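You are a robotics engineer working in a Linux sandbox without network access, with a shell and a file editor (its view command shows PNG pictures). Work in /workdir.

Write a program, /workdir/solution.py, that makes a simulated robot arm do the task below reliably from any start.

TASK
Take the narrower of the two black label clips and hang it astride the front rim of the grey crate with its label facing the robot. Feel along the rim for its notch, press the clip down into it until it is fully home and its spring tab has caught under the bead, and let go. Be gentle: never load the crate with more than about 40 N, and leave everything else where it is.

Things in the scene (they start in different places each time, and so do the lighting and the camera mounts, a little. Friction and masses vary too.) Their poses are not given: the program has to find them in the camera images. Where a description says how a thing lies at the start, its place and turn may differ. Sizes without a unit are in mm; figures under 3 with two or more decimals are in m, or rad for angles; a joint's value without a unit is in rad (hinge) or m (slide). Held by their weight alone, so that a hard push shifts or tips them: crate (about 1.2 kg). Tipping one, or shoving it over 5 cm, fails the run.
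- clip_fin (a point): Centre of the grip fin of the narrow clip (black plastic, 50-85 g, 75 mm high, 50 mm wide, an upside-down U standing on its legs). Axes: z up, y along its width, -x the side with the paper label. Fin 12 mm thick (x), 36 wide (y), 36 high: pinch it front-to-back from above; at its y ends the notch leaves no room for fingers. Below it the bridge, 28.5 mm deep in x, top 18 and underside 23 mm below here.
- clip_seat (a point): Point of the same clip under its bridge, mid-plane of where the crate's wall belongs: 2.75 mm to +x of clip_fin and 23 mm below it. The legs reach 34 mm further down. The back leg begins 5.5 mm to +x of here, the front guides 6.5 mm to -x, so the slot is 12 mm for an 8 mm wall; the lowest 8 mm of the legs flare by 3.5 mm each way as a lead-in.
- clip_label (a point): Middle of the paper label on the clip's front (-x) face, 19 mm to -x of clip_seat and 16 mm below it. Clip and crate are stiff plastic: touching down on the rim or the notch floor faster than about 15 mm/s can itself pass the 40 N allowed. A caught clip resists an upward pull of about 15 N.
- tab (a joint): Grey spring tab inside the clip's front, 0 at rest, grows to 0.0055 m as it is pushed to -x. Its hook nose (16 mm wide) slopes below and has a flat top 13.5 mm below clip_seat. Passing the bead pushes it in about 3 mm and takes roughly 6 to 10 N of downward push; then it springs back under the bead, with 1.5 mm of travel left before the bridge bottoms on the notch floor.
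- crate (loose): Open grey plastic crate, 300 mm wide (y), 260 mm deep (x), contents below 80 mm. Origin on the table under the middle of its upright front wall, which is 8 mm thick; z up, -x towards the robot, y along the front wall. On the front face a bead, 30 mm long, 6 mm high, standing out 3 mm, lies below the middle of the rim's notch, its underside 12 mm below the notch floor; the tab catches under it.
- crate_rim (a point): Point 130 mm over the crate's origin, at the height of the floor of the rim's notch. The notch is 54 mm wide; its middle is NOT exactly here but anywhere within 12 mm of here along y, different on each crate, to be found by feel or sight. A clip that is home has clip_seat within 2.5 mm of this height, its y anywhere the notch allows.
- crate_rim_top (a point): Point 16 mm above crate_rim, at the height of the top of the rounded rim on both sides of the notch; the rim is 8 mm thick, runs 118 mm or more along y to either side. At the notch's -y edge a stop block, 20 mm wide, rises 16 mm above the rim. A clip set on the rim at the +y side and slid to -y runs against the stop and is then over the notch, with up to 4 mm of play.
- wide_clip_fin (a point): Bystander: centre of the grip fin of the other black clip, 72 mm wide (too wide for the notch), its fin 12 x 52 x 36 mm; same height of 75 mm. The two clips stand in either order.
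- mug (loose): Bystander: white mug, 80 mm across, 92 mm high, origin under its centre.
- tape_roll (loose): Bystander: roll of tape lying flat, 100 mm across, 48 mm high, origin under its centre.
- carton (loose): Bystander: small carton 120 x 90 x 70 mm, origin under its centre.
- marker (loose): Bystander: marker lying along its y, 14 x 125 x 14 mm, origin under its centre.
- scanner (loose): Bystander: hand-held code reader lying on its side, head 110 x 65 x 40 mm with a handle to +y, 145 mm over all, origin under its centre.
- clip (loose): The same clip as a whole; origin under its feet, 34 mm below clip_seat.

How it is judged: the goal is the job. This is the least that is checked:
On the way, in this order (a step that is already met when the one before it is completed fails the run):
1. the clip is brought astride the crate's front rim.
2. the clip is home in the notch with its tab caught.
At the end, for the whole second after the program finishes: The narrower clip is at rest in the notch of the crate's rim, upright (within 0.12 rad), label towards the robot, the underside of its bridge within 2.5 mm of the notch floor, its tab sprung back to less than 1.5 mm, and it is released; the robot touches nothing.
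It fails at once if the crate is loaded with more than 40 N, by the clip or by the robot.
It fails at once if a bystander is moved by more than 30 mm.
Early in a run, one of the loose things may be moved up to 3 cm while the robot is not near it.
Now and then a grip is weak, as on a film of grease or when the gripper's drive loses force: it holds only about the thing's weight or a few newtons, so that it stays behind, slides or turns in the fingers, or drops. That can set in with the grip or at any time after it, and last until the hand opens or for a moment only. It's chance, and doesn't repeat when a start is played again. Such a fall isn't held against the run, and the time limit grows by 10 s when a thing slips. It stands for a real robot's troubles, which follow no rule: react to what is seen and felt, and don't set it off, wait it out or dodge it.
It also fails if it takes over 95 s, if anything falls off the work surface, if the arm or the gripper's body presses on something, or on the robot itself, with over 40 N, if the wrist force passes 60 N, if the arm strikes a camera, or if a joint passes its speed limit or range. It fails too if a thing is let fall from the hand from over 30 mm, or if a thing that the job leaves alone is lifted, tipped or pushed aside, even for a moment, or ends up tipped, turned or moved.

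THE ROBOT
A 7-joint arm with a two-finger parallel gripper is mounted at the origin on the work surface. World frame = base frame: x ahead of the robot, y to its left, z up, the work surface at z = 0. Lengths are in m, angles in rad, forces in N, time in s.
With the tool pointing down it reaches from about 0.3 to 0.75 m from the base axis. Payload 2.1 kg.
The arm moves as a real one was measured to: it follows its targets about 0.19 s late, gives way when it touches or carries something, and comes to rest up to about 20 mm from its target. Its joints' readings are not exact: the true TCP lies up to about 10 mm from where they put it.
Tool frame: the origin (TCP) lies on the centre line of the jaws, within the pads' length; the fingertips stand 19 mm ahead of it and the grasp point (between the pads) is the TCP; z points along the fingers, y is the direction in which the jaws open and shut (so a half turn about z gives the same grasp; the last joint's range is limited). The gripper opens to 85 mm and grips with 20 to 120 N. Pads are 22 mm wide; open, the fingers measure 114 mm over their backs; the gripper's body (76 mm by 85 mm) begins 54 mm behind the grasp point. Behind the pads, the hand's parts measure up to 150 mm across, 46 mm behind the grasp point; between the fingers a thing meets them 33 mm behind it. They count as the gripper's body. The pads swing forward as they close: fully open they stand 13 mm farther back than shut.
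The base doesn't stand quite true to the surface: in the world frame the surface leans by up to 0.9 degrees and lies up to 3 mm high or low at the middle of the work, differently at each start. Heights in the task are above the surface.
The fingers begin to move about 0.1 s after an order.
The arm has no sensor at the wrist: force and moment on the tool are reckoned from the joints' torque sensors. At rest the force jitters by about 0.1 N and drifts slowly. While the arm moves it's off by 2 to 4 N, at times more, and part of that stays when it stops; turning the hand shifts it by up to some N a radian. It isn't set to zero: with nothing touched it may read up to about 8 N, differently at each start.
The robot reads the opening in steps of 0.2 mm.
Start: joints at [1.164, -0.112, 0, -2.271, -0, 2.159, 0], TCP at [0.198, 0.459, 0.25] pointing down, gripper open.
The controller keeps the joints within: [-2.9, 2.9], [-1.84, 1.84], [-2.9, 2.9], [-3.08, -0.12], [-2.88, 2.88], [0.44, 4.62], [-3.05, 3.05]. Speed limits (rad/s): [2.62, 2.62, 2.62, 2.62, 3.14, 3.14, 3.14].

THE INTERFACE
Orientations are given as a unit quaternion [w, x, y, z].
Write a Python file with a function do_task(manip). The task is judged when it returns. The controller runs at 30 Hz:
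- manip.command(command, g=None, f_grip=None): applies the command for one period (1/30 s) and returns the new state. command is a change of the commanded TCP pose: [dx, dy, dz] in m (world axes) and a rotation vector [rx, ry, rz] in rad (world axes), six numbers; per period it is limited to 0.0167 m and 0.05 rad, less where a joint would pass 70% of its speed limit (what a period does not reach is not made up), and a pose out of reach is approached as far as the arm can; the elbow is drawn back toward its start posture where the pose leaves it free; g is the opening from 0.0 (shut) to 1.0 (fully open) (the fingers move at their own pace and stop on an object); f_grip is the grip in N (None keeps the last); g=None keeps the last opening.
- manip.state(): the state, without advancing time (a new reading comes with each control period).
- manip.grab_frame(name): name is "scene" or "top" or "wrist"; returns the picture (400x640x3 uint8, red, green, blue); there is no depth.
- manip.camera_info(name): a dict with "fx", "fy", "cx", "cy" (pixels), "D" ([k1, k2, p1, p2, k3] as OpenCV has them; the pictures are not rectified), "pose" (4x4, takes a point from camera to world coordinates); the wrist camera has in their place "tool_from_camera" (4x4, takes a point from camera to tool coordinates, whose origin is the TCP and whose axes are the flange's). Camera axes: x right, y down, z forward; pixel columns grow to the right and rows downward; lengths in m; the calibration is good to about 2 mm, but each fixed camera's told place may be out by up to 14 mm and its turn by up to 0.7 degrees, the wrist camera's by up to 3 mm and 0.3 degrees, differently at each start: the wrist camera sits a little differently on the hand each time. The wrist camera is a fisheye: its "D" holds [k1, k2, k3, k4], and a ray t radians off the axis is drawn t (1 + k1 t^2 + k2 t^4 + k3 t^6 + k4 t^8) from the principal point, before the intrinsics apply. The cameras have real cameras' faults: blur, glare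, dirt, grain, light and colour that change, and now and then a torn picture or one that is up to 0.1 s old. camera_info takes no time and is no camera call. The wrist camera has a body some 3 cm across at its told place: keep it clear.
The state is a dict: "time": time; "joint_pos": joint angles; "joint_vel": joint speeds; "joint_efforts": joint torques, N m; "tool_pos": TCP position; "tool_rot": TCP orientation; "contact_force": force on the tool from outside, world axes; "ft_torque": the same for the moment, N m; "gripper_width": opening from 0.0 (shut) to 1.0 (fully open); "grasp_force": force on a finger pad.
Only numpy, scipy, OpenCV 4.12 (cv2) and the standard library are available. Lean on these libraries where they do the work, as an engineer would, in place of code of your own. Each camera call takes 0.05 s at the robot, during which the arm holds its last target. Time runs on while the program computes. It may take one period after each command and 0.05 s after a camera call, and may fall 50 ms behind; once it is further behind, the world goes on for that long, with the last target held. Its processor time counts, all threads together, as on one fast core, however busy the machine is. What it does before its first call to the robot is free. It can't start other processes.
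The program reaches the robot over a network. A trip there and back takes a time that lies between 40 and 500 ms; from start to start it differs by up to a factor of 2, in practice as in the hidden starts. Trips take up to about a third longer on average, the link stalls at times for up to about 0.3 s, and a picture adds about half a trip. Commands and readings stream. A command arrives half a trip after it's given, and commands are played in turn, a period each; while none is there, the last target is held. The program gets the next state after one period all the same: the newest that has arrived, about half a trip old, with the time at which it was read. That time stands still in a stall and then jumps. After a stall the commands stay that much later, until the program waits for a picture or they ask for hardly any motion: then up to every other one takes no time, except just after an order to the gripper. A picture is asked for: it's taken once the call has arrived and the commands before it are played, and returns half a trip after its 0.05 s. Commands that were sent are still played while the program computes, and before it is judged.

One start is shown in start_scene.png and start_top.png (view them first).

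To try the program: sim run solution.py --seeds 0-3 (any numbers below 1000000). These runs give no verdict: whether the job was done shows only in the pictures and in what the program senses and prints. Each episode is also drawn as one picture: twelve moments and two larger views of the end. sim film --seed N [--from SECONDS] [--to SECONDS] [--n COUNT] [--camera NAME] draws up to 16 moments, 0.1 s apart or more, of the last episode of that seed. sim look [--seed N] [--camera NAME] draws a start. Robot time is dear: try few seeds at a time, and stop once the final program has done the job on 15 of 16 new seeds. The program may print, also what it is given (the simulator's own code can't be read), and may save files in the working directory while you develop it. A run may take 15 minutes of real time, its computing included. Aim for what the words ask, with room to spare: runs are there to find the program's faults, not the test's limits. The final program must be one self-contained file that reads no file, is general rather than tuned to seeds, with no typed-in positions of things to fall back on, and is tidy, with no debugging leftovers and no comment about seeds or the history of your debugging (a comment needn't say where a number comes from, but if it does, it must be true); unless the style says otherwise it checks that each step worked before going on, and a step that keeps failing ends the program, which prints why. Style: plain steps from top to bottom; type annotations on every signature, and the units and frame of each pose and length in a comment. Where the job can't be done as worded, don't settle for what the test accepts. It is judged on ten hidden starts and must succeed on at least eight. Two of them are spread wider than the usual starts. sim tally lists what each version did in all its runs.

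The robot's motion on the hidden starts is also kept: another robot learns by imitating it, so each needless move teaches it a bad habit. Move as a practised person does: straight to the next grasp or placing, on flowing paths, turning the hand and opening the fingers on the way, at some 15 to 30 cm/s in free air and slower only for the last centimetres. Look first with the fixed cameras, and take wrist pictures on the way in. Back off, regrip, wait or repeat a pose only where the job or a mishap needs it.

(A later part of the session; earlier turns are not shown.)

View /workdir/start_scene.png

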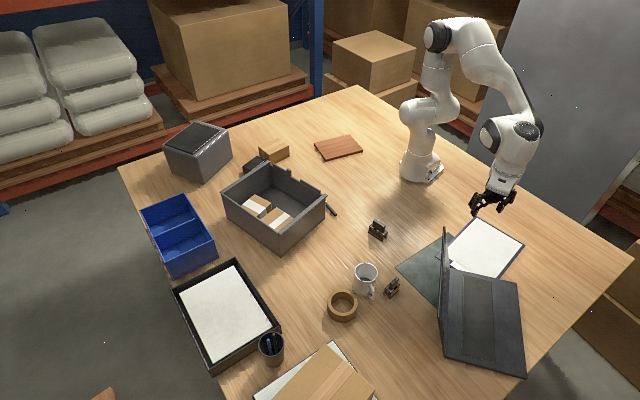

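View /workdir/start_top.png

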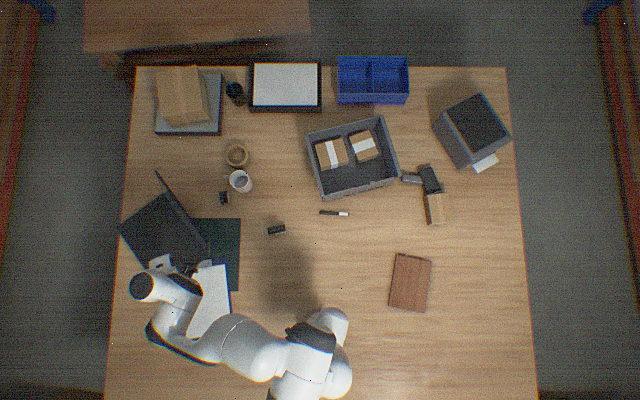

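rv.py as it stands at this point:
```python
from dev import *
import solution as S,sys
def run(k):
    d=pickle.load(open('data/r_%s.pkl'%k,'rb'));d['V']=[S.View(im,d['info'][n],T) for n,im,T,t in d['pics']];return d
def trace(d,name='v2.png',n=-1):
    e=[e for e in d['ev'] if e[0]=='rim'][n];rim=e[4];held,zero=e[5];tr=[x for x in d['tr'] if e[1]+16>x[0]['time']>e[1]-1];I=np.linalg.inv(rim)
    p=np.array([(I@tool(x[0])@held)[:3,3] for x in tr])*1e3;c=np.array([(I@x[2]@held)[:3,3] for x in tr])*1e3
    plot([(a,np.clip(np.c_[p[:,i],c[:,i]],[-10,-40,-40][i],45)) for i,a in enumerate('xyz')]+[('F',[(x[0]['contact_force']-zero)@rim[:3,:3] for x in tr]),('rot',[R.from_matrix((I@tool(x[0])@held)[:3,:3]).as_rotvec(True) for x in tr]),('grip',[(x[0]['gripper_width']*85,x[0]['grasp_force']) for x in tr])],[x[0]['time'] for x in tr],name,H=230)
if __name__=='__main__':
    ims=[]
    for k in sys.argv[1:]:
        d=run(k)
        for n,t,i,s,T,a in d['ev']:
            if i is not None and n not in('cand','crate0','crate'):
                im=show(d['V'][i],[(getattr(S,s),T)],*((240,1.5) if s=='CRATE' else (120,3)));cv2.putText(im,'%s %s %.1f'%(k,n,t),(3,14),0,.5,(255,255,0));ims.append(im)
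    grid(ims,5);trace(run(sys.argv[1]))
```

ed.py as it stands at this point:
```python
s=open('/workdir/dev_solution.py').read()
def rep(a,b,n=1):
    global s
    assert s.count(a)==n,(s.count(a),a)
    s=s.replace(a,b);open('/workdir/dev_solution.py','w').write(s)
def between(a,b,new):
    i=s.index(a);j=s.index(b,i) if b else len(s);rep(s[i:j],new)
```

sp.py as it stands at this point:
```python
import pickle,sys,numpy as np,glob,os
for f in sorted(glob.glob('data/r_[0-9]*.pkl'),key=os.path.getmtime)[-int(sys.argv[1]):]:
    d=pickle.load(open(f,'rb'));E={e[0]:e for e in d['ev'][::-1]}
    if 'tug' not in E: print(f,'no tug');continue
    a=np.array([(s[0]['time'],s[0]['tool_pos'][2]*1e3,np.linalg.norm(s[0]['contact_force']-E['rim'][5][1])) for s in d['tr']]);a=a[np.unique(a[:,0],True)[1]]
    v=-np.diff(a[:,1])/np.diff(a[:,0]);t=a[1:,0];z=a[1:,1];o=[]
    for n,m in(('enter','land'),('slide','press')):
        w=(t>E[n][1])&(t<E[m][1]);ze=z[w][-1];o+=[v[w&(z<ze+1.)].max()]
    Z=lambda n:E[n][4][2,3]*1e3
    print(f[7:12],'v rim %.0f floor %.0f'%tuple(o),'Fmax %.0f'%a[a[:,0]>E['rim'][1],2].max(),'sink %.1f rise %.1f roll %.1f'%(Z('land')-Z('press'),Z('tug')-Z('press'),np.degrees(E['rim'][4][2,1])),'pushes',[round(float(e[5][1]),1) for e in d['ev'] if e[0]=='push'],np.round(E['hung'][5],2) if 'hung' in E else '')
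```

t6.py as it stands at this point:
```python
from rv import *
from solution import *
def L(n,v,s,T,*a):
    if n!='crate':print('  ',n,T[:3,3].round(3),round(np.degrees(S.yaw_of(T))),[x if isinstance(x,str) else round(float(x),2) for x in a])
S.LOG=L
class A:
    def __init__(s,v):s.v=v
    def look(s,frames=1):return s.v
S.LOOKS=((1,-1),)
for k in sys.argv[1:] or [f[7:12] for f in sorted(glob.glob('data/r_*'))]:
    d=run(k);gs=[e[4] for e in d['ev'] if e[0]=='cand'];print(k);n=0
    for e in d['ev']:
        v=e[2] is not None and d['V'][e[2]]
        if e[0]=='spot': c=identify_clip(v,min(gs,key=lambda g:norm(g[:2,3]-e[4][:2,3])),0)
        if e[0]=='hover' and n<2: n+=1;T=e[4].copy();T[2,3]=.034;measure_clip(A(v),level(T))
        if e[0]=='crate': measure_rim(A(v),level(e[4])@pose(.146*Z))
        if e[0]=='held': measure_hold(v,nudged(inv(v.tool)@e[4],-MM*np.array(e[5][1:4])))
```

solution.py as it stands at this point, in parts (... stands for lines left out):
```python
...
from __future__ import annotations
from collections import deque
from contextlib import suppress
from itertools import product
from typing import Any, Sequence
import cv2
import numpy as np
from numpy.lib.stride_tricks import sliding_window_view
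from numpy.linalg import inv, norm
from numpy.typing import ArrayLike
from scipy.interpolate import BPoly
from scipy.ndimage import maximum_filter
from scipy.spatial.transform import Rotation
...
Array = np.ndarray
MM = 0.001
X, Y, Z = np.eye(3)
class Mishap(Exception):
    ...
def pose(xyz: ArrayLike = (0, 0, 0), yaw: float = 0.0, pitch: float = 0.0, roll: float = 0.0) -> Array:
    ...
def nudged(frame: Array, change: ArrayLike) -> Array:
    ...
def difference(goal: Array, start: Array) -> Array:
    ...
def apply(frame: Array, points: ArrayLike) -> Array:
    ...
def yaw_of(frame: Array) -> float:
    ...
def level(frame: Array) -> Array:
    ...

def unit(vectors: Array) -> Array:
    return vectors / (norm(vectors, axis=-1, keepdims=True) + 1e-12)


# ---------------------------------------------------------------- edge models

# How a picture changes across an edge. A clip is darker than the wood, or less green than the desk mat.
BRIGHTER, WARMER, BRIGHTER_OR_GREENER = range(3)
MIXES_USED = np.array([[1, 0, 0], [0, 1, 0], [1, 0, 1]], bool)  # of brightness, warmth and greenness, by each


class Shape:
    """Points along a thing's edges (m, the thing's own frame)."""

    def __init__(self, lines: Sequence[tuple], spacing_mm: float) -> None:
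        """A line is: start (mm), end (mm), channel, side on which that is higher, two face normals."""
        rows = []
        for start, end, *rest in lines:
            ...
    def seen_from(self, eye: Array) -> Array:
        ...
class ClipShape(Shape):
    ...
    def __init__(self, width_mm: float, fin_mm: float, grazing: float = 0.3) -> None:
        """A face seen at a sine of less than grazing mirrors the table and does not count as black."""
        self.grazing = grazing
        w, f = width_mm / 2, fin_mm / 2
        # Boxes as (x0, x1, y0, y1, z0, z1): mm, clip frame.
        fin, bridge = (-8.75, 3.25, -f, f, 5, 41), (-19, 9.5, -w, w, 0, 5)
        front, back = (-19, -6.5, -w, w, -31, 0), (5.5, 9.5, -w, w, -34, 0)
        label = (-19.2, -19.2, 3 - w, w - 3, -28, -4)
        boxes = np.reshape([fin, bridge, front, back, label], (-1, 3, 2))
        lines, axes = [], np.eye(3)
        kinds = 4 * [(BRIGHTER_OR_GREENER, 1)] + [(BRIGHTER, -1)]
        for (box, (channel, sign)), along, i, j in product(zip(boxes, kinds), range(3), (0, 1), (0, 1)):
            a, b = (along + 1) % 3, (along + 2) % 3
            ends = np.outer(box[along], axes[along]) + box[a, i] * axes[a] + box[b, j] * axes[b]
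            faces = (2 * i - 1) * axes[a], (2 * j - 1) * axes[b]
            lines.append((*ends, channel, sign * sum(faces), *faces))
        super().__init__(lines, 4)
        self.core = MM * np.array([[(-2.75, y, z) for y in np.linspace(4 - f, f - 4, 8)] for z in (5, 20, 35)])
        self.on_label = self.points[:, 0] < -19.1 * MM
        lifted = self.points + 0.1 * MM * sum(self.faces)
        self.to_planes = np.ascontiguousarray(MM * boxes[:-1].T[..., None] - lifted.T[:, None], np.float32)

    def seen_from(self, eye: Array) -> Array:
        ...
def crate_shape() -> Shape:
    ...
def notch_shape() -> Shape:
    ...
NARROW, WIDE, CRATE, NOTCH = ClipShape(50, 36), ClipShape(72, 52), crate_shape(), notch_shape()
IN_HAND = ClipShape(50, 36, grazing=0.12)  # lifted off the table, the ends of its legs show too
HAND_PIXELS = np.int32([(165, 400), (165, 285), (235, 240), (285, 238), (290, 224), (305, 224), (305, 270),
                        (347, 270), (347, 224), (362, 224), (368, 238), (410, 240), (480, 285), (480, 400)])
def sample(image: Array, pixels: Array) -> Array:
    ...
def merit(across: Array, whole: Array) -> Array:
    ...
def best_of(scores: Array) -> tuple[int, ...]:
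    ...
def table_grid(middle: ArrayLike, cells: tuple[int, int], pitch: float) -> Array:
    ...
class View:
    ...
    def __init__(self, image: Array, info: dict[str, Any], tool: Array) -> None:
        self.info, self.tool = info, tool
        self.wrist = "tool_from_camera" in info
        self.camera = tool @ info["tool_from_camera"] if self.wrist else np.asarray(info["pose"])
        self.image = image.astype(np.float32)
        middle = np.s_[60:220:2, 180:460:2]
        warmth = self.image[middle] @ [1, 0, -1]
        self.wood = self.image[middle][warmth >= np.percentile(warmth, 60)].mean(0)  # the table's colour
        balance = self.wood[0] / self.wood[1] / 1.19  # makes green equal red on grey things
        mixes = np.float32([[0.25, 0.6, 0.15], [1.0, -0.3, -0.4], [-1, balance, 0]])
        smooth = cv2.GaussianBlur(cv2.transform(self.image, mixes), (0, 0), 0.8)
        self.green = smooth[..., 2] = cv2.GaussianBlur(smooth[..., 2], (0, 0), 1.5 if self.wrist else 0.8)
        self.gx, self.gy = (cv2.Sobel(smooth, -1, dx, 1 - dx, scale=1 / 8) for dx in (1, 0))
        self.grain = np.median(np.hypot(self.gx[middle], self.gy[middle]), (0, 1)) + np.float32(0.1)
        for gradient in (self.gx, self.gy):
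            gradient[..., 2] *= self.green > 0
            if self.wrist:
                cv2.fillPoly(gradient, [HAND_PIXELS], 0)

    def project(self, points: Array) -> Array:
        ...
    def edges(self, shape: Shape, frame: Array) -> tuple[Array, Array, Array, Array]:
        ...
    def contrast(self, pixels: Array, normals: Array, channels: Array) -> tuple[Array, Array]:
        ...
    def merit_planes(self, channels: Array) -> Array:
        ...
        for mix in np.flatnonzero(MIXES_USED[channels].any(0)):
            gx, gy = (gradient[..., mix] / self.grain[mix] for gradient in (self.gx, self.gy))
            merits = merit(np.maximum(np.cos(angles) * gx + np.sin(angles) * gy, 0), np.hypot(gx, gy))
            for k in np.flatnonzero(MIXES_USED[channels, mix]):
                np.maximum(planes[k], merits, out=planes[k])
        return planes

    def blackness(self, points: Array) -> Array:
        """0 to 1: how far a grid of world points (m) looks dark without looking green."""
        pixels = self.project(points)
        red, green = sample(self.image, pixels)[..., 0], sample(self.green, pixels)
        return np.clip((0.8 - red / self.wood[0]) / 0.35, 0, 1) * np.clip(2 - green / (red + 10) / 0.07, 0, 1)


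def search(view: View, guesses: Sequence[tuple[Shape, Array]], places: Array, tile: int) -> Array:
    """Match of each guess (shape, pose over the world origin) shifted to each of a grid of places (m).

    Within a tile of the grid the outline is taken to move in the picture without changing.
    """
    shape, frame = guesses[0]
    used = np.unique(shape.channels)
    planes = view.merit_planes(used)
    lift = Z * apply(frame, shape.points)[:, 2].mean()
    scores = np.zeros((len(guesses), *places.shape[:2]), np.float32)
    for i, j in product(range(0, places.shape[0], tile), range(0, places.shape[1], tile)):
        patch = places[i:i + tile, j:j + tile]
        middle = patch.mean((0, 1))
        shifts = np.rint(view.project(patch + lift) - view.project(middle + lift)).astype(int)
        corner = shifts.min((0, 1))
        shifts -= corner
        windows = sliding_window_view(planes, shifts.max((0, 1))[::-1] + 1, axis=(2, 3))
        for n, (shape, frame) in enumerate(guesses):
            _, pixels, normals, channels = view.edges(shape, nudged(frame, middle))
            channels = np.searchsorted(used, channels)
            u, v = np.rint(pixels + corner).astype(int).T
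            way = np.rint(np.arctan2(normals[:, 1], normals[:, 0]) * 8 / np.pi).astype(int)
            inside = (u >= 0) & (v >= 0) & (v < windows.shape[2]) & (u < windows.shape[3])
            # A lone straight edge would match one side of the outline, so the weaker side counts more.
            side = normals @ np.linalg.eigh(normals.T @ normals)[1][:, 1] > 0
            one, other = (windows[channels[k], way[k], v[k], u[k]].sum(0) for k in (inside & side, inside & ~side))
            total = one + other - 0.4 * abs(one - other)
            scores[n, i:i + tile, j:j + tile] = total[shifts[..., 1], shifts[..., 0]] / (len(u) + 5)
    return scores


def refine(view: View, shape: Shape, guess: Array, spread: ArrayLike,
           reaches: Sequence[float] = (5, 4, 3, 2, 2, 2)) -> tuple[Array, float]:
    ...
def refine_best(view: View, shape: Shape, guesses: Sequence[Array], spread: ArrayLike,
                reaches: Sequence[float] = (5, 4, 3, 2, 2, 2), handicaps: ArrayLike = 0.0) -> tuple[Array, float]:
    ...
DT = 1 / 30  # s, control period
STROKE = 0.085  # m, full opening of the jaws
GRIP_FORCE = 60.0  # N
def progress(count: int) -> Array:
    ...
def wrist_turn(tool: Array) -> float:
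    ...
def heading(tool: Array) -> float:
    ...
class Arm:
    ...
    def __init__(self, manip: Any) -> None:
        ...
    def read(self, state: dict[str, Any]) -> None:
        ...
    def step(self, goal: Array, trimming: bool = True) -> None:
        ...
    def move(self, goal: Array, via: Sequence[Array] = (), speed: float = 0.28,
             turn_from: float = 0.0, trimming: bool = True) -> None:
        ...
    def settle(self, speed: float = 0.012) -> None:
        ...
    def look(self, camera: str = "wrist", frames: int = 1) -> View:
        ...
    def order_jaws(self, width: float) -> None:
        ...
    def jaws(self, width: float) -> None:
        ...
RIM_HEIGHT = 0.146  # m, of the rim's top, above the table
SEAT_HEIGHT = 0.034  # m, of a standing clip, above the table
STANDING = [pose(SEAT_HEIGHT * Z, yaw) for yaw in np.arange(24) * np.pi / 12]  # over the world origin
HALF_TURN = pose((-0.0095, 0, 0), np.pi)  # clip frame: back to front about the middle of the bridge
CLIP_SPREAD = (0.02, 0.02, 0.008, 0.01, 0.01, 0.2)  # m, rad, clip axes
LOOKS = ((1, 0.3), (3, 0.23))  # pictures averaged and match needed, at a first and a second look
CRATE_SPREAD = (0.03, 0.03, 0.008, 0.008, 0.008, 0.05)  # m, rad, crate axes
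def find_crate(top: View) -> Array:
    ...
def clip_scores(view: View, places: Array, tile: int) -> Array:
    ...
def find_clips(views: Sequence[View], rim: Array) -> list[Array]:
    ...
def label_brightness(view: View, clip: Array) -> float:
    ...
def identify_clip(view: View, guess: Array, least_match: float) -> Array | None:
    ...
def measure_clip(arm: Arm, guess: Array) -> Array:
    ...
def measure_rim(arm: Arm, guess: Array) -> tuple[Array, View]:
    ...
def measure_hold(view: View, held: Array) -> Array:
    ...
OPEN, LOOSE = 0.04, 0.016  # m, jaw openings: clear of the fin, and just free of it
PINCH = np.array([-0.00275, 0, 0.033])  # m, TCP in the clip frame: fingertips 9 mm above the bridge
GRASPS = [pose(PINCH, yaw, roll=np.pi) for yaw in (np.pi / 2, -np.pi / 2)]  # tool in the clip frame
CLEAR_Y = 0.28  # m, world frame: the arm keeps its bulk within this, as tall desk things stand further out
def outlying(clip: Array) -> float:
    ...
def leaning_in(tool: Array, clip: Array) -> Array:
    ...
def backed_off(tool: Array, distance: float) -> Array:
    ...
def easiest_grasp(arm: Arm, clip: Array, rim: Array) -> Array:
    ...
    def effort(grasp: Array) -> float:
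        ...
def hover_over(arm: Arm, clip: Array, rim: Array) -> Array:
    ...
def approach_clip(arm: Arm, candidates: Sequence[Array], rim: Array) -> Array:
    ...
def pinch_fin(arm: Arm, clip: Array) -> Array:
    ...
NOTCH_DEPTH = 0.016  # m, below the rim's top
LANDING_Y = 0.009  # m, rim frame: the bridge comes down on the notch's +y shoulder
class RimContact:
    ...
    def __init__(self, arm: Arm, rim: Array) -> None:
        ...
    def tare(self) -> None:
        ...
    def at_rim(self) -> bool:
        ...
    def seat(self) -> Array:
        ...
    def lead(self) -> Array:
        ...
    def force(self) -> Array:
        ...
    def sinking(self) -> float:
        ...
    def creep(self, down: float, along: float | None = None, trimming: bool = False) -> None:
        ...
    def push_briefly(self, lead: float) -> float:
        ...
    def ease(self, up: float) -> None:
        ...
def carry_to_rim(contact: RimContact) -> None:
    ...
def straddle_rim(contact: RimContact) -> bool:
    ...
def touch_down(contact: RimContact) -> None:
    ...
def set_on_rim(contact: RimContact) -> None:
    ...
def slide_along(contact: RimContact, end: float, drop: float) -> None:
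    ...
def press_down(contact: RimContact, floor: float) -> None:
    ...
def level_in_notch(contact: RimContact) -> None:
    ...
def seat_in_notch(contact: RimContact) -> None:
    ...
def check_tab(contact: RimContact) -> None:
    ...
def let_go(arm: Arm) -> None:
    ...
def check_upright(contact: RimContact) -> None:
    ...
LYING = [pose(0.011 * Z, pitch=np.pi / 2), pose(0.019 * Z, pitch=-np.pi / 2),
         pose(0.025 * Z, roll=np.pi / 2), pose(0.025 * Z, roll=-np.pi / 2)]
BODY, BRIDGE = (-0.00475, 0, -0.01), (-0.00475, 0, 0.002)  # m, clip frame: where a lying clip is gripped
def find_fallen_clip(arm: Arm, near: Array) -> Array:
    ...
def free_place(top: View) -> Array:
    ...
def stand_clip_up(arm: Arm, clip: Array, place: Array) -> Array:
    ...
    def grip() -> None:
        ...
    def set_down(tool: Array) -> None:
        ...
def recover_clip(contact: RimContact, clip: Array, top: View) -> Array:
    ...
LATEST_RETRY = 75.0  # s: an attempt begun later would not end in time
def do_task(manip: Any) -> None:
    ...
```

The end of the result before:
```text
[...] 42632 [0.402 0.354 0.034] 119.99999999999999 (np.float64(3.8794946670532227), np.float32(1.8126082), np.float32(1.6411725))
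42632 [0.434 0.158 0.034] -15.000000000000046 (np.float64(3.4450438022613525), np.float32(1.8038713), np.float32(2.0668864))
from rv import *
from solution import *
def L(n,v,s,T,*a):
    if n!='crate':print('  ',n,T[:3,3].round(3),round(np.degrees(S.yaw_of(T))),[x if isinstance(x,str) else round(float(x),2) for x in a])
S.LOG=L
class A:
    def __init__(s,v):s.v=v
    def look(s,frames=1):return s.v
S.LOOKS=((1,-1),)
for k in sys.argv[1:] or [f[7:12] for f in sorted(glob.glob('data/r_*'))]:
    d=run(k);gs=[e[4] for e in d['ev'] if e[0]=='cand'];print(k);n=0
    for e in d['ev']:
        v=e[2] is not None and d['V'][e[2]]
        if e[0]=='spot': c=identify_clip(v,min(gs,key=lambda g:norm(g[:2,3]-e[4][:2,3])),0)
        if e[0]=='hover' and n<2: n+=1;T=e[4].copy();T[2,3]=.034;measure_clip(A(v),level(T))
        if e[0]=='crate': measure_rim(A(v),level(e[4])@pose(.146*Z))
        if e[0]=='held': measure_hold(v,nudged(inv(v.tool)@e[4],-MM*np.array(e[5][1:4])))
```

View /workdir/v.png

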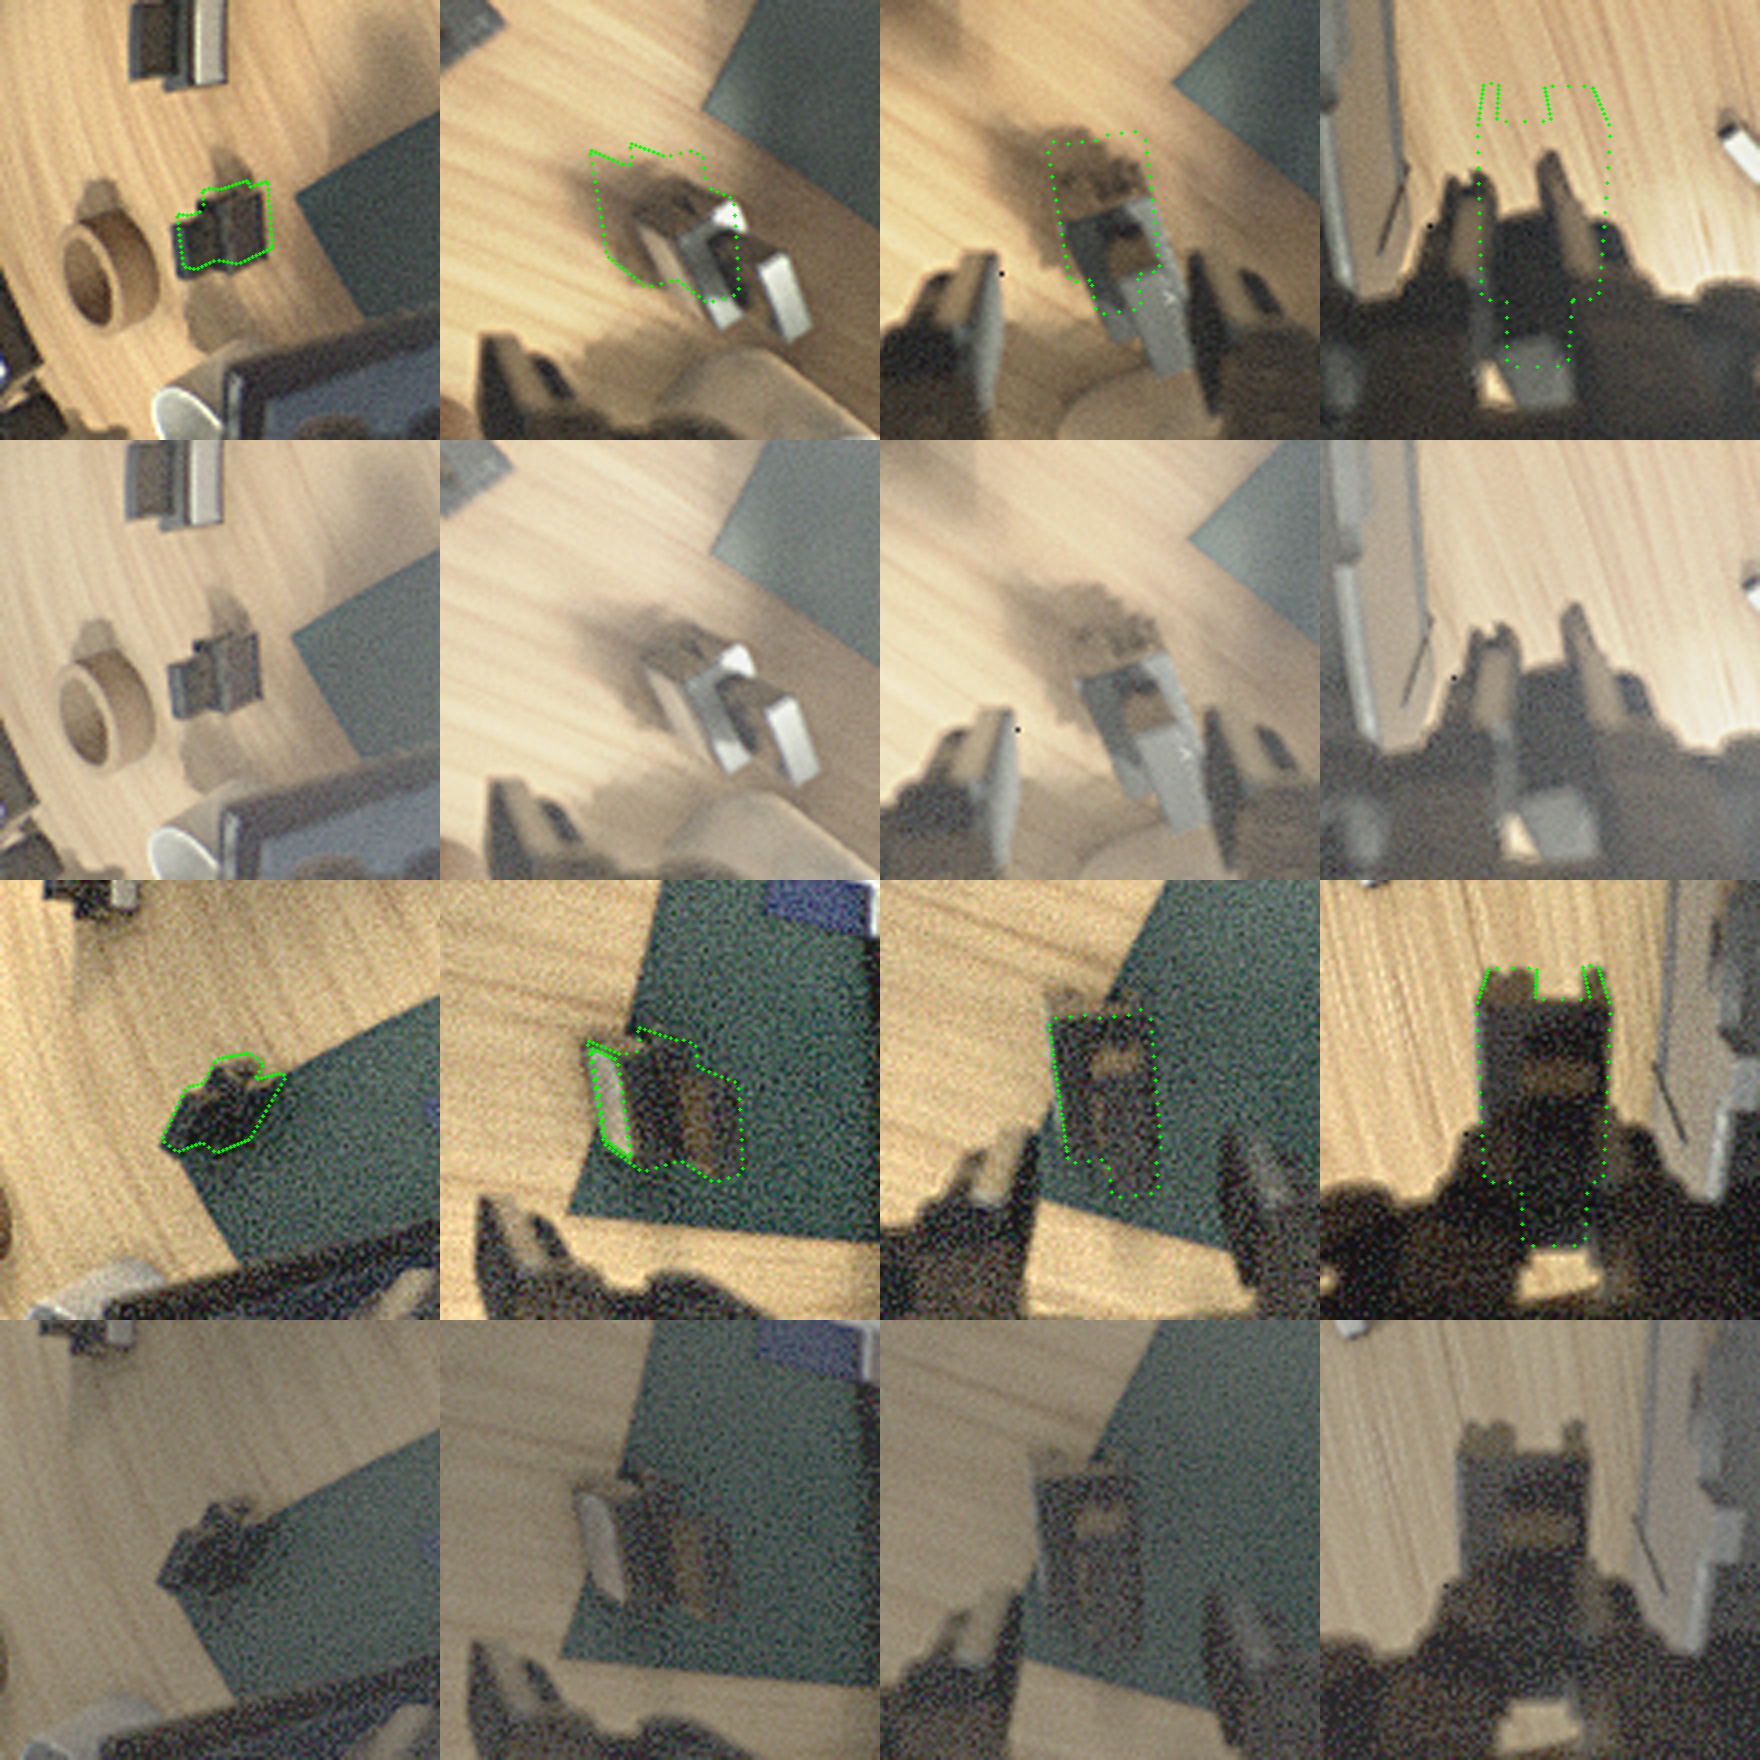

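```bash
cd /workdir; cat > ends.py <<'E'
import cv2,sys,numpy as np
T=[]
for f in sys.argv[1:]:
    im=cv2.imread(f)[855:965,265:345];im=cv2.resize((255*(im/255)**.7).astype('u1'),None,fx=4,fy=4,interpolation=cv2.INTER_CUBIC);cv2.putText(im,f[5:-4],(3,16),0,.6,(0,255,255));T.append(im)
n=5 if len(T)<=10 else 6
T+=[T[0]*0]*(-len(T)%n)
cv2.imwrite('v.png',np.vstack([np.hstack(T[i:i+n]) for i in range(0,len(T),n)]))
E
python3 ends.py pics/film_85_20?.png pics/film_93_20?.png; cat t1.py; cat dev.py
```

View /workdir/v.png

```text
from dev import *
import solution as S,time,sys
S.KG,S.SG=map(float,sys.argv[1:3])
S.LOG=lambda n,v,s,T,*a:n=='cand' and print(T[:2,3].round(3),round(np.degrees(S.yaw_of(T))),np.round(a,2),end='\t')
ims=[]
for i,d in enumerate(load()):
    V=[S.View(d[n],d['info'][n],tool(d['st'])) for n in('top','scene','wrist')]
    print(i,end=' ');c=S.find_clips(V,S.find_crate(V[0]))[0];print()
    if i in(6,7,2) or i>11: ims+=[show(v,[(S.NARROW,c)],50,4) for v in V]
grid(ims,9,'v_%s.png'%sys.argv[1])
import numpy as np, pickle, glob, cv2
def load(pat='data/s_*.pkl'): return [pickle.load(open(f,'rb')) for f in sorted(glob.glob(pat))]
def proj(info,P):
    T=np.linalg.inv(info['pose']);K=np.array([[info['fx'],0,info['cx']],[0,info['fy'],info['cy']],[0,0,1]])
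    return cv2.projectPoints(P.reshape(-1,3)@T[:3,:3].T+T[:3,3],np.zeros(3),np.zeros(3),K,info['D'])[0].reshape(P.shape[:-1]+(2,))
def ortho(img,info,z,res=.002):
    xs=np.arange(.9,.2,-res);ys=np.arange(.5,-.5,-res)
    X,Y=np.meshgrid(xs,ys,indexing='ij');uv=proj(info,np.dstack([X,Y,0*X+z])).astype('f4')
    return cv2.remap(img,uv[...,0],uv[...,1],cv2.INTER_CUBIC)
def grid(ims,c,name='v.png'):
    ims=list(ims)
    while len(ims)%c: ims.append(0*ims[0])
    cv2.imwrite(name,np.vstack([np.hstack(ims[i:i+c]) for i in range(0,len(ims),c)])[...,::-1])
def plot(series,t,name='v2.png',W=1800,H=260):
    out=[]
    cols=[(220,0,0),(0,150,0),(0,0,255),(0,0,0),(200,0,200),(0,160,160),(200,140,0)]
    for title,Y in series:
        Y=np.array(Y,float).reshape(len(t),-1);im=np.full((H,W,3),255,'u1');lo,hi=np.nanmin(Y),np.nanmax(Y)+1e-9
        fx=lambda v:(60+(v-t[0])/(t[-1]-t[0])*(W-70));fy=lambda v:H-15-(v-lo)/(hi-lo)*(H-30)
        def ticks(a,b,n):
            s=10**np.floor(np.log10((b-a)/n));s*=[k for k in(1,2,5,10) if (b-a)/(s*k)<=n][0];return np.arange(np.ceil(a/s)*s,b,s)
        for v in ticks(lo,hi,10): cv2.line(im,(60,int(fy(v))),(W,int(fy(v))),(220,)*3);cv2.putText(im,'%g'%round(v,4),(2,int(fy(v))+4),0,.4,(0,0,0))
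        for v in ticks(t[0],t[-1],30): cv2.line(im,(int(fx(v)),0),(int(fx(v)),H),(220,)*3);cv2.putText(im,'%g'%round(v,3),(int(fx(v)),H-3),0,.4,(0,0,0))
        for j in range(Y.shape[1]): cv2.polylines(im,[np.c_[fx(np.array(t)),fy(Y[:,j])].astype('i4')],False,cols[j],1,cv2.LINE_AA)
        cv2.putText(im,title,(70,14),0,.5,(0,0,0));out.append(im)
    grid(out,1,name)
def zoom(im,x0,y0,w,h,f): return cv2.resize(im[y0:y0+h,x0:x0+w],None,fx=f,fy=f,interpolation=cv2.INTER_CUBIC)
from scipy.spatial.transform import Rotation as R
def tool(s):
    T=np.eye(4);T[:3,:3]=R.from_quat(np.roll(s['tool_rot'],-1)).as_matrix();T[:3,3]=s['tool_pos'];return T
def show(v,items,size=80,f=4,c=None,gain=True):
    E=[v.edges(s,T)[1] for s,T in items]
    if c is None: c=v.project(items[0][1][:3,3]) if len(E[0])==0 else (E[0].min(0)+E[0].max(0))/2
    x0=int(np.clip(c[0]-size/2,0,640-size));y0=int(np.clip(c[1]-size/2,0,400-size))
    im=zoom(v.image,x0,y0,size,size,f)
    if gain: im=im*min(3,235/np.percentile(im,99))
    im=np.clip(im,0,255).astype('u1')
    for e,col in zip(E,[(0,255,0),(255,0,255),(0,200,255)]):
        for p in e: cv2.circle(im,tuple(np.rint(((p-[x0,y0]+.5)*f-.5)*16).astype(int)),22,col,-1,cv2.LINE_AA,4)
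    return im
```

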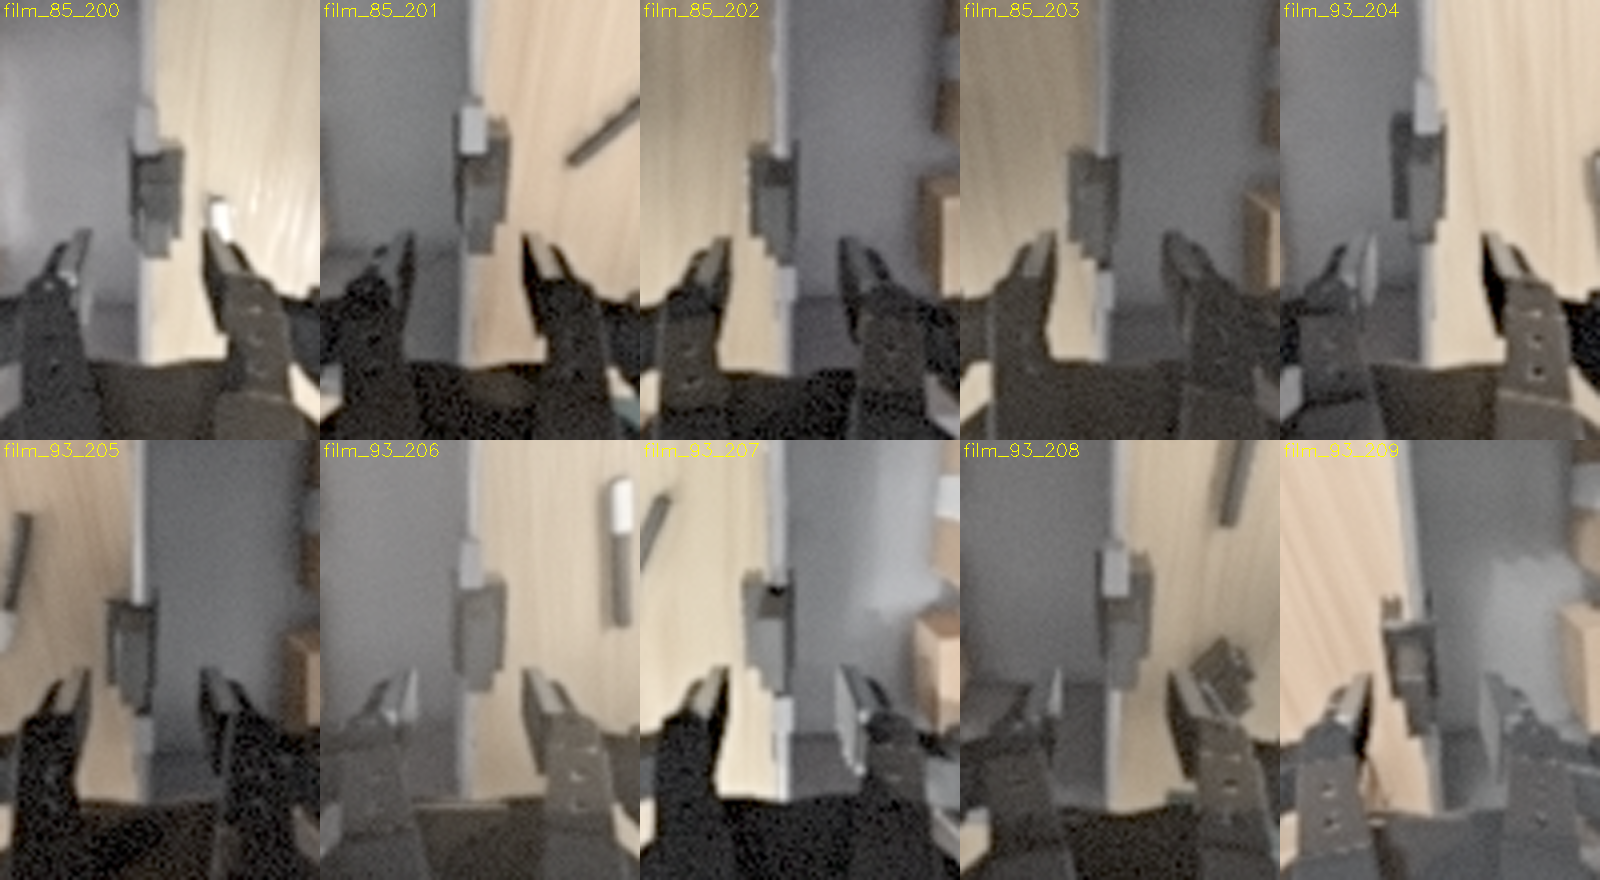

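```bash
cd /workdir; export OPENBLAS_NUM_THREADS=1; sed -i 's/import solution as S/import dev_solution as S/; s/from solution import/from dev_solution import/' rv.py t1.py t6.py
cat > t14.py <<'E'
from rv import *
from dev_solution import *
out=[]
S.LOG=lambda n,v,s,T,*a:out.append('%s %.0f %.0f %.0f %4.0f %s'%(n,*T[:3,3]*1e3,np.degrees(yaw_of(T)),[round(float(x),2) for x in a if not isinstance(x,str)]) if n!='label' else 'lab %.1f'%a[1])
class A:
    def __init__(s,v):s.v=v
    def look(s,frames=1):return s.v
S.LOOKS=((1,-1),)
for k in [f[7:12] for f in sorted(glob.glob('data/r_[0-9]*'))]:
    d=run(k);gs=[e[4] for e in d['ev'] if e[0]=='cand'];out.clear()
    h=next(e for e in d['ev'] if e[0]=='hover');e=[e for e in d['ev'] if e[0]=='spot' and e[1]<h[1]][-1]
    c=identify_clip(d['V'][e[2]],min(gs,key=lambda g:norm(g[:2,3]-e[4][:2,3])),0)
    if c is not None:measure_clip(A(d['V'][h[2]]),c)
    print(k,*out,sep=' | ')
E
python3 t14.py > old14.txt; python3 t1.py 0 0 > old1.txt; cp dev_solution.py before_glare.py
python3 - <<'E'
from ed import *
between("# How a picture changes","class Shape",'''# How a picture changes across an edge. A clip is darker than the wood, or less green than the desk mat,
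# or, where the lamp glares on it, less yellow than the wood.
BRIGHTER, WARMER, OFF_THE_CLIP = range(3)
MIXES_USED = np.array([[1, 0, 0, 0], [0, 1, 0, 0], [1, 0, 1, 1]], bool)  # by each: bright, warm, green, yellow


''')
rep("BRIGHTER_OR_GREENER","OFF_THE_CLIP")
rep("[-1, balance, 0]])","[-1, balance, 0], [1, 0, -1]])")
between("    def blackness","def search",'''    def blackness(self, points: Array) -> Array:
        """0 to 1: how far a grid of world points (m) looks like black plastic: dark or glaring, not green."""
        pixels = self.project(points)
        (red, _, blue), green = np.moveaxis(sample(self.image, pixels), -1, 0), sample(self.green, pixels)
        dark = np.clip((0.8 - red / self.wood[0]) / 0.35, 0, 1)
        glaring = np.clip((0.6 - (red - blue) / (self.wood[0] - self.wood[2])) / 0.35, 0, 0.7)
        return np.maximum(dark, glaring) * np.clip(2 - green / (red + 10) / 0.07, 0, 1)


''')
E
python3 t14.py > new14.txt; python3 t1.py 0 0 > new1.txt; paste -d'\n' old14.txt new14.txt; paste -d'\n' old1.txt new1.txt
```

```text
01404 | spot 452 229 34  113 [0.46, 0.25] | lab 2.2 | hover 456 230 33  114 [0.66]
01404 | spot 452 229 34  114 [0.52, 0.28] | lab 2.2 | hover 457 230 34  113 [0.77]
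02014 | spot 440 444 34   74 [0.52, 0.35] | lab 3.3 | hover 442 444 36   71 [0.54]
02014 | spot 440 444 34   74 [0.61, 0.36] | lab 3.3 | hover 442 444 37   71 [0.57]
02034 | spot 558 268 34   67 [0.39, 0.31] | lab 2.2 | hover 561 263 41   66 [0.51]
02034 | spot 558 268 34   67 [0.53, 0.35] | lab 2.2 | hover 561 263 41   66 [0.64]
03141 | spot 369 388 34 -138 [0.3, 0.26] | hover 369 393 34 -136 [0.27]
03141 | spot 369 388 34 -138 [0.31, 0.28] | hover 368 394 34 -136 [0.27]
04449 | spot 511 162 34   89 [0.63, 0.43] | lab 1.1 | hover 506 161 33   87 [0.67]
04449 | spot 511 162 34   89 [0.68, 0.49] | lab 1.1 | hover 506 160 34   87 [0.76]
13114 | spot 451 298 34   69 [0.31, 0.28] | lab 1.5 | hover 454 295 38   70 [0.54]
13114 | spot 451 298 34   69 [0.38, 0.28] | lab 1.5 | hover 453 295 37   70 [0.68]
23663 | spot 485 261 34  -91 [0.77, 0.42] | lab 1.2 | hover 488 259 36  -90 [0.76]
23663 | spot 485 261 34  -92 [0.8, 0.48] | lab 1.2 | hover 488 259 37  -90 [0.81]
29325 | spot 426 248 34  -87 [0.62, 0.31] | lab 1.1 | hover 427 247 37  -87 [0.67]
29325 | spot 426 248 34  -86 [0.64, 0.36] | lab 1.1 | hover 427 247 37  -87 [0.76]
29936 | spot 549 443 34  179 [0.57, 0.48] | hover 552 441 31  179 [0.58]
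29936 | spot 549 444 34  179 [0.63, 0.51] | hover 553 439 35  179 [0.63]
30874 | spot 522 230 34   77 [0.45, 0.33] | lab 2.8 | hover 523 226 34   77 [0.78]
30874 | spot 522 229 34   78 [0.62, 0.37] | lab 2.7 | hover 523 226 34   77 [0.82]
35082 | spot 460 250 34  102 [0.67, 0.4] | lab 1.9 | hover 465 252 29  101 [0.74]
35082 | spot 459 250 34  103 [0.73, 0.43] | lab 1.9 | hover 464 252 30  101 [0.78]
35129 | spot 492 163 34 -133 [0.64, 0.41] | lab 1.0 | hover 492 161 33 -135 [0.78]
35129 | spot 492 163 34 -133 [0.76, 0.45] | lab 1.0 | hover 492 160 35 -134 [0.8]
37122 | spot 439 209 35  -57 [0.41, 0.32] | lab 2.4 | hover 432 211 37  -57 [0.79]
37122 | spot 438 209 35  -57 [0.54, 0.35] | lab 2.4 | hover 432 211 36  -56 [0.82]
42632 | spot 393 352 34  117 [0.35, 0.28] | lab 2.3 | hover 395 351 37  121 [0.66]
42632 | spot 396 347 34  -51 [0.45, 0.32] | lab 2.2 | hover 395 351 38  122 [0.66]
52021 | spot 510 327 34  -49 [0.37, 0.28] | lab 1.1 | hover 510 339 33  -41 [0.35]
52021 | spot 512 333 34  -50 [0.45, 0.35] | lab 0.9 | hover 506 332 34  -28 [0.32]
52969 | spot 525 356 34  -84 [0.26, 0.18] | lab 1.1 | hover 527 351 35  -86 [0.69]
52969 | spot 524 357 34  -81 [0.45, 0.24] | lab 1.1 | hover 526 351 36  -87 [0.73]
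55825 | spot 414 371 34  -48 [0.51, 0.31] | lab 0.8 | hover 413 366 35  -40 [0.37]
55825 | spot 410 374 34  -66 [0.37, 0.28] | lab 0.8 | hover 415 375 33  -42 [0.35]
75577 | spot 460 436 34  -96 [0.63, 0.36] | lab 1.1 | hover 463 436 31  -97 [0.67]
75577 | spot 460 436 34  -96 [0.64, 0.37] | lab 1.1 | hover 463 437 30  -97 [0.69]
79504 | spot 528 104 34   -8 [0.6, 0.41] | lab 3.0 | hover 526 99 35   -8 [0.79]
79504 | spot 528 104 34   -8 [0.71, 0.38] | lab 3.0 | hover 526 99 36   -8 [0.83]
82404 | spot 327 348 34   -4 [0.51, 0.41] | hover 332 346 32   -4 [0.51]
82404 | spot 327 348 34   -3 [0.5, 0.43] | hover 332 349 29   -5 [0.56]
92490 | spot 512 263 34 -122 [0.54, 0.34] | lab 1.0 | hover 513 261 37 -123 [0.57]
92490 | spot 512 263 34 -122 [0.59, 0.31] | lab 1.0 | hover 513 261 36 -123 [0.66]
92885 | spot 472 386 34  -21 [0.55, 0.39] | hover 456 388 34  -22 [0.63]
92885 | spot 472 386 34  -22 [0.59, 0.44] | hover 456 388 34  -22 [0.64]
98428 | spot 400 420 34   27 [0.4, 0.37] | hover 404 411 41   30 [0.55]
98428 | spot 399 420 34   28 [0.41, 0.38] | hover 404 411 41   30 [0.55]
99940 | spot 508 315 34 -139 [0.67, 0.39] | lab 1.0 | hover 506 311 37 -143 [0.76]
99940 | spot 508 316 34 -140 [0.75, 0.36] | lab 1.0 | hover 507 311 40 -143 [0.85]
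0 [0.438 0.214] 120 [3.88 2.07 1.82]	[0.478 0.374] 0 [3.32 1.5  1.81]	
0 [0.442 0.214] 120 [4.32 2.36 1.98]	[0.478 0.374] 0 [3.63 1.64 1.96]	
1 [0.578 0.266] 60 [4.38 2.29 1.84]	[0.446 0.182] 0 [3.65 1.81 2.09]	
1 [0.578 0.266] 60 [4.78 2.44 1.97]	[0.446 0.162] 0 [4.01 2.04 2.34]	
2 [0.526 0.362] -90 [3.62 1.69 1.48]	[0.686 0.33 ] 60 [3.45 1.52 1.45]	
2 [0.526 0.358] -90 [4.1  1.94 1.72]	[0.686 0.33 ] 60 [3.81 1.65 1.56]	
3 [0.538 0.23 ] 75 [4.44 2.31 2.  ]	[0.466 0.318] 0 [3.7  1.7  2.12]	
3 [0.538 0.23 ] 75 [4.81 2.48 2.2 ]	[0.466 0.318] 0 [4.09 1.89 2.33]	
4 [0.49  0.274] 90 [4.32 2.1  1.99]	[0.442 0.374] 0 [3.76 1.77 2.22]	
4 [0.494 0.27 ] 90 [4.76 2.4  2.12]	[0.442 0.374] 0 [4.04 1.92 2.36]	
5 [0.494 0.178] 90 [4.32 2.45 1.77]	[0.478 0.342] 0 [3.36 1.6  1.87]	
5 [0.494 0.178] 90 [4.55 2.58 1.91]	[0.478 0.342] 0 [3.64 1.73 1.97]	
6 [0.406 0.394] -135 [3.67 1.26 1.24]	[0.53  0.466] -135 [3.66 1.26 1.14]	
6 [0.534 0.466] -165 [3.89 1.36 1.43]	[0.41  0.394] -135 [3.82 1.29 1.31]	
7 [0.418 0.41 ] 15 [3.8  1.93 1.44]	[0.342 0.478] -45 [3.18 1.31 1.29]	
7 [0.418 0.41 ] 30 [4.22 1.97 1.56]	[0.582 0.454] -75 [3.84 1.58 1.58]	
8 [0.51 0.31] 30 [3.88 1.8  1.44]	[0.37  0.482] -45 [3.42 1.34 1.31]	
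8 [0.51 0.31] 30 [4.47 2.15 1.66]	[0.366 0.482] 135 [3.85 1.53 1.56]	
9 [0.478 0.274] 60 [4.43 2.42 1.85]	[0.502 0.35 ] 0 [3.52 1.67 2.01]	
9 [0.478 0.274] 60 [4.83 2.55 2.04]	[0.498 0.346] 0 [3.86 1.82 2.28]	
10 [0.514 0.162] 45 [4.53 2.28 1.79]	[0.494 0.366] -15 [3.61 1.82 2.25]	
10 [0.522 0.158] 45 [4.83 2.4  1.99]	[0.546 0.446] -90 [4.08 1.65 1.64]	
11 [0.454 0.278] 90 [4.35 2.1  1.89]	[ 0.454 -0.03 ] -30 [3.77 1.52 1.48]	
11 [0.454 0.278] 90 [4.74 2.34 2.02]	[ 0.454 -0.03 ] -15 [4.25 1.85 1.8 ]	
12 [0.458 0.446] 75 [3.6  1.59 1.32]	[0.518 0.466] 180 [3.21 1.21 1.09]	
12 [0.458 0.446] 75 [3.99 1.68 1.41]	[0.526 0.446] -90 [3.77 1.47 1.42]	
13 [0.462 0.446] -90 [3.73 1.59 1.53]	[ 0.41  -0.002] -30 [3.61 1.47 1.47]	
13 [0.458 0.45 ] -90 [4.09 1.7  1.67]	[ 0.406 -0.002] -30 [4.01 1.62 1.66]	
14 [0.414 0.378] 135 [4.07 1.65 1.49]	[0.394 0.058] -165 [3.78 1.36 1.38]	
14 [0.414 0.378] 135 [4.35 1.8  1.66]	[0.266 0.418] 0 [4.05 1.51 1.46]	
15 [0.334 0.342] -15 [4.15 1.9  1.54]	[0.274 0.418] 0 [3.58 1.33 1.28]	
15 [0.334 0.346] -15 [4.54 2.   1.61]	[0.274 0.418] 0 [4.23 1.69 1.65]	
16 [0.558 0.442] 180 [3.54 1.64 1.39]	[0.414 0.458] 60 [3.2  1.31 1.22]	
16 [0.566 0.446] 0 [4.06 1.79 1.61]	[0.39  0.346] 120 [3.75 1.49 1.37]	
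17 [0.498 0.182] 60 [3.94 2.12 1.73]	[0.434 0.33 ] 0 [3.29 1.57 1.82]	
17 [0.498 0.182] 60 [4.23 2.33 1.93]	[0.434 0.33 ] 0 [3.61 1.68 1.9 ]	
18 [0.414 0.318] 0 [4.53 2.21 1.71]	[0.314 0.45 ] -60 [3.75 1.42 1.4 ]	
18 [0.414 0.318] 0 [4.87 2.36 1.82]	[0.37  0.474] -45 [4.06 1.56 1.5 ]	
19 [0.462 0.354] 90 [4.43 2.11 1.92]	[0.418 0.19 ] 0 [3.8  1.88 2.32]	
19 [0.462 0.354] 90 [4.82 2.29 2.01]	[0.274 0.418] 0 [4.14 1.6  1.55]	
20 [0.382 0.25 ] -15 [3.86 1.89 1.44]	[0.362 0.458] -90 [3.28 1.31 1.28]	
20 [0.382 0.246] -15 [4.18 2.06 1.59]	[0.35  0.458] -90 [3.54 1.41 1.35]
```

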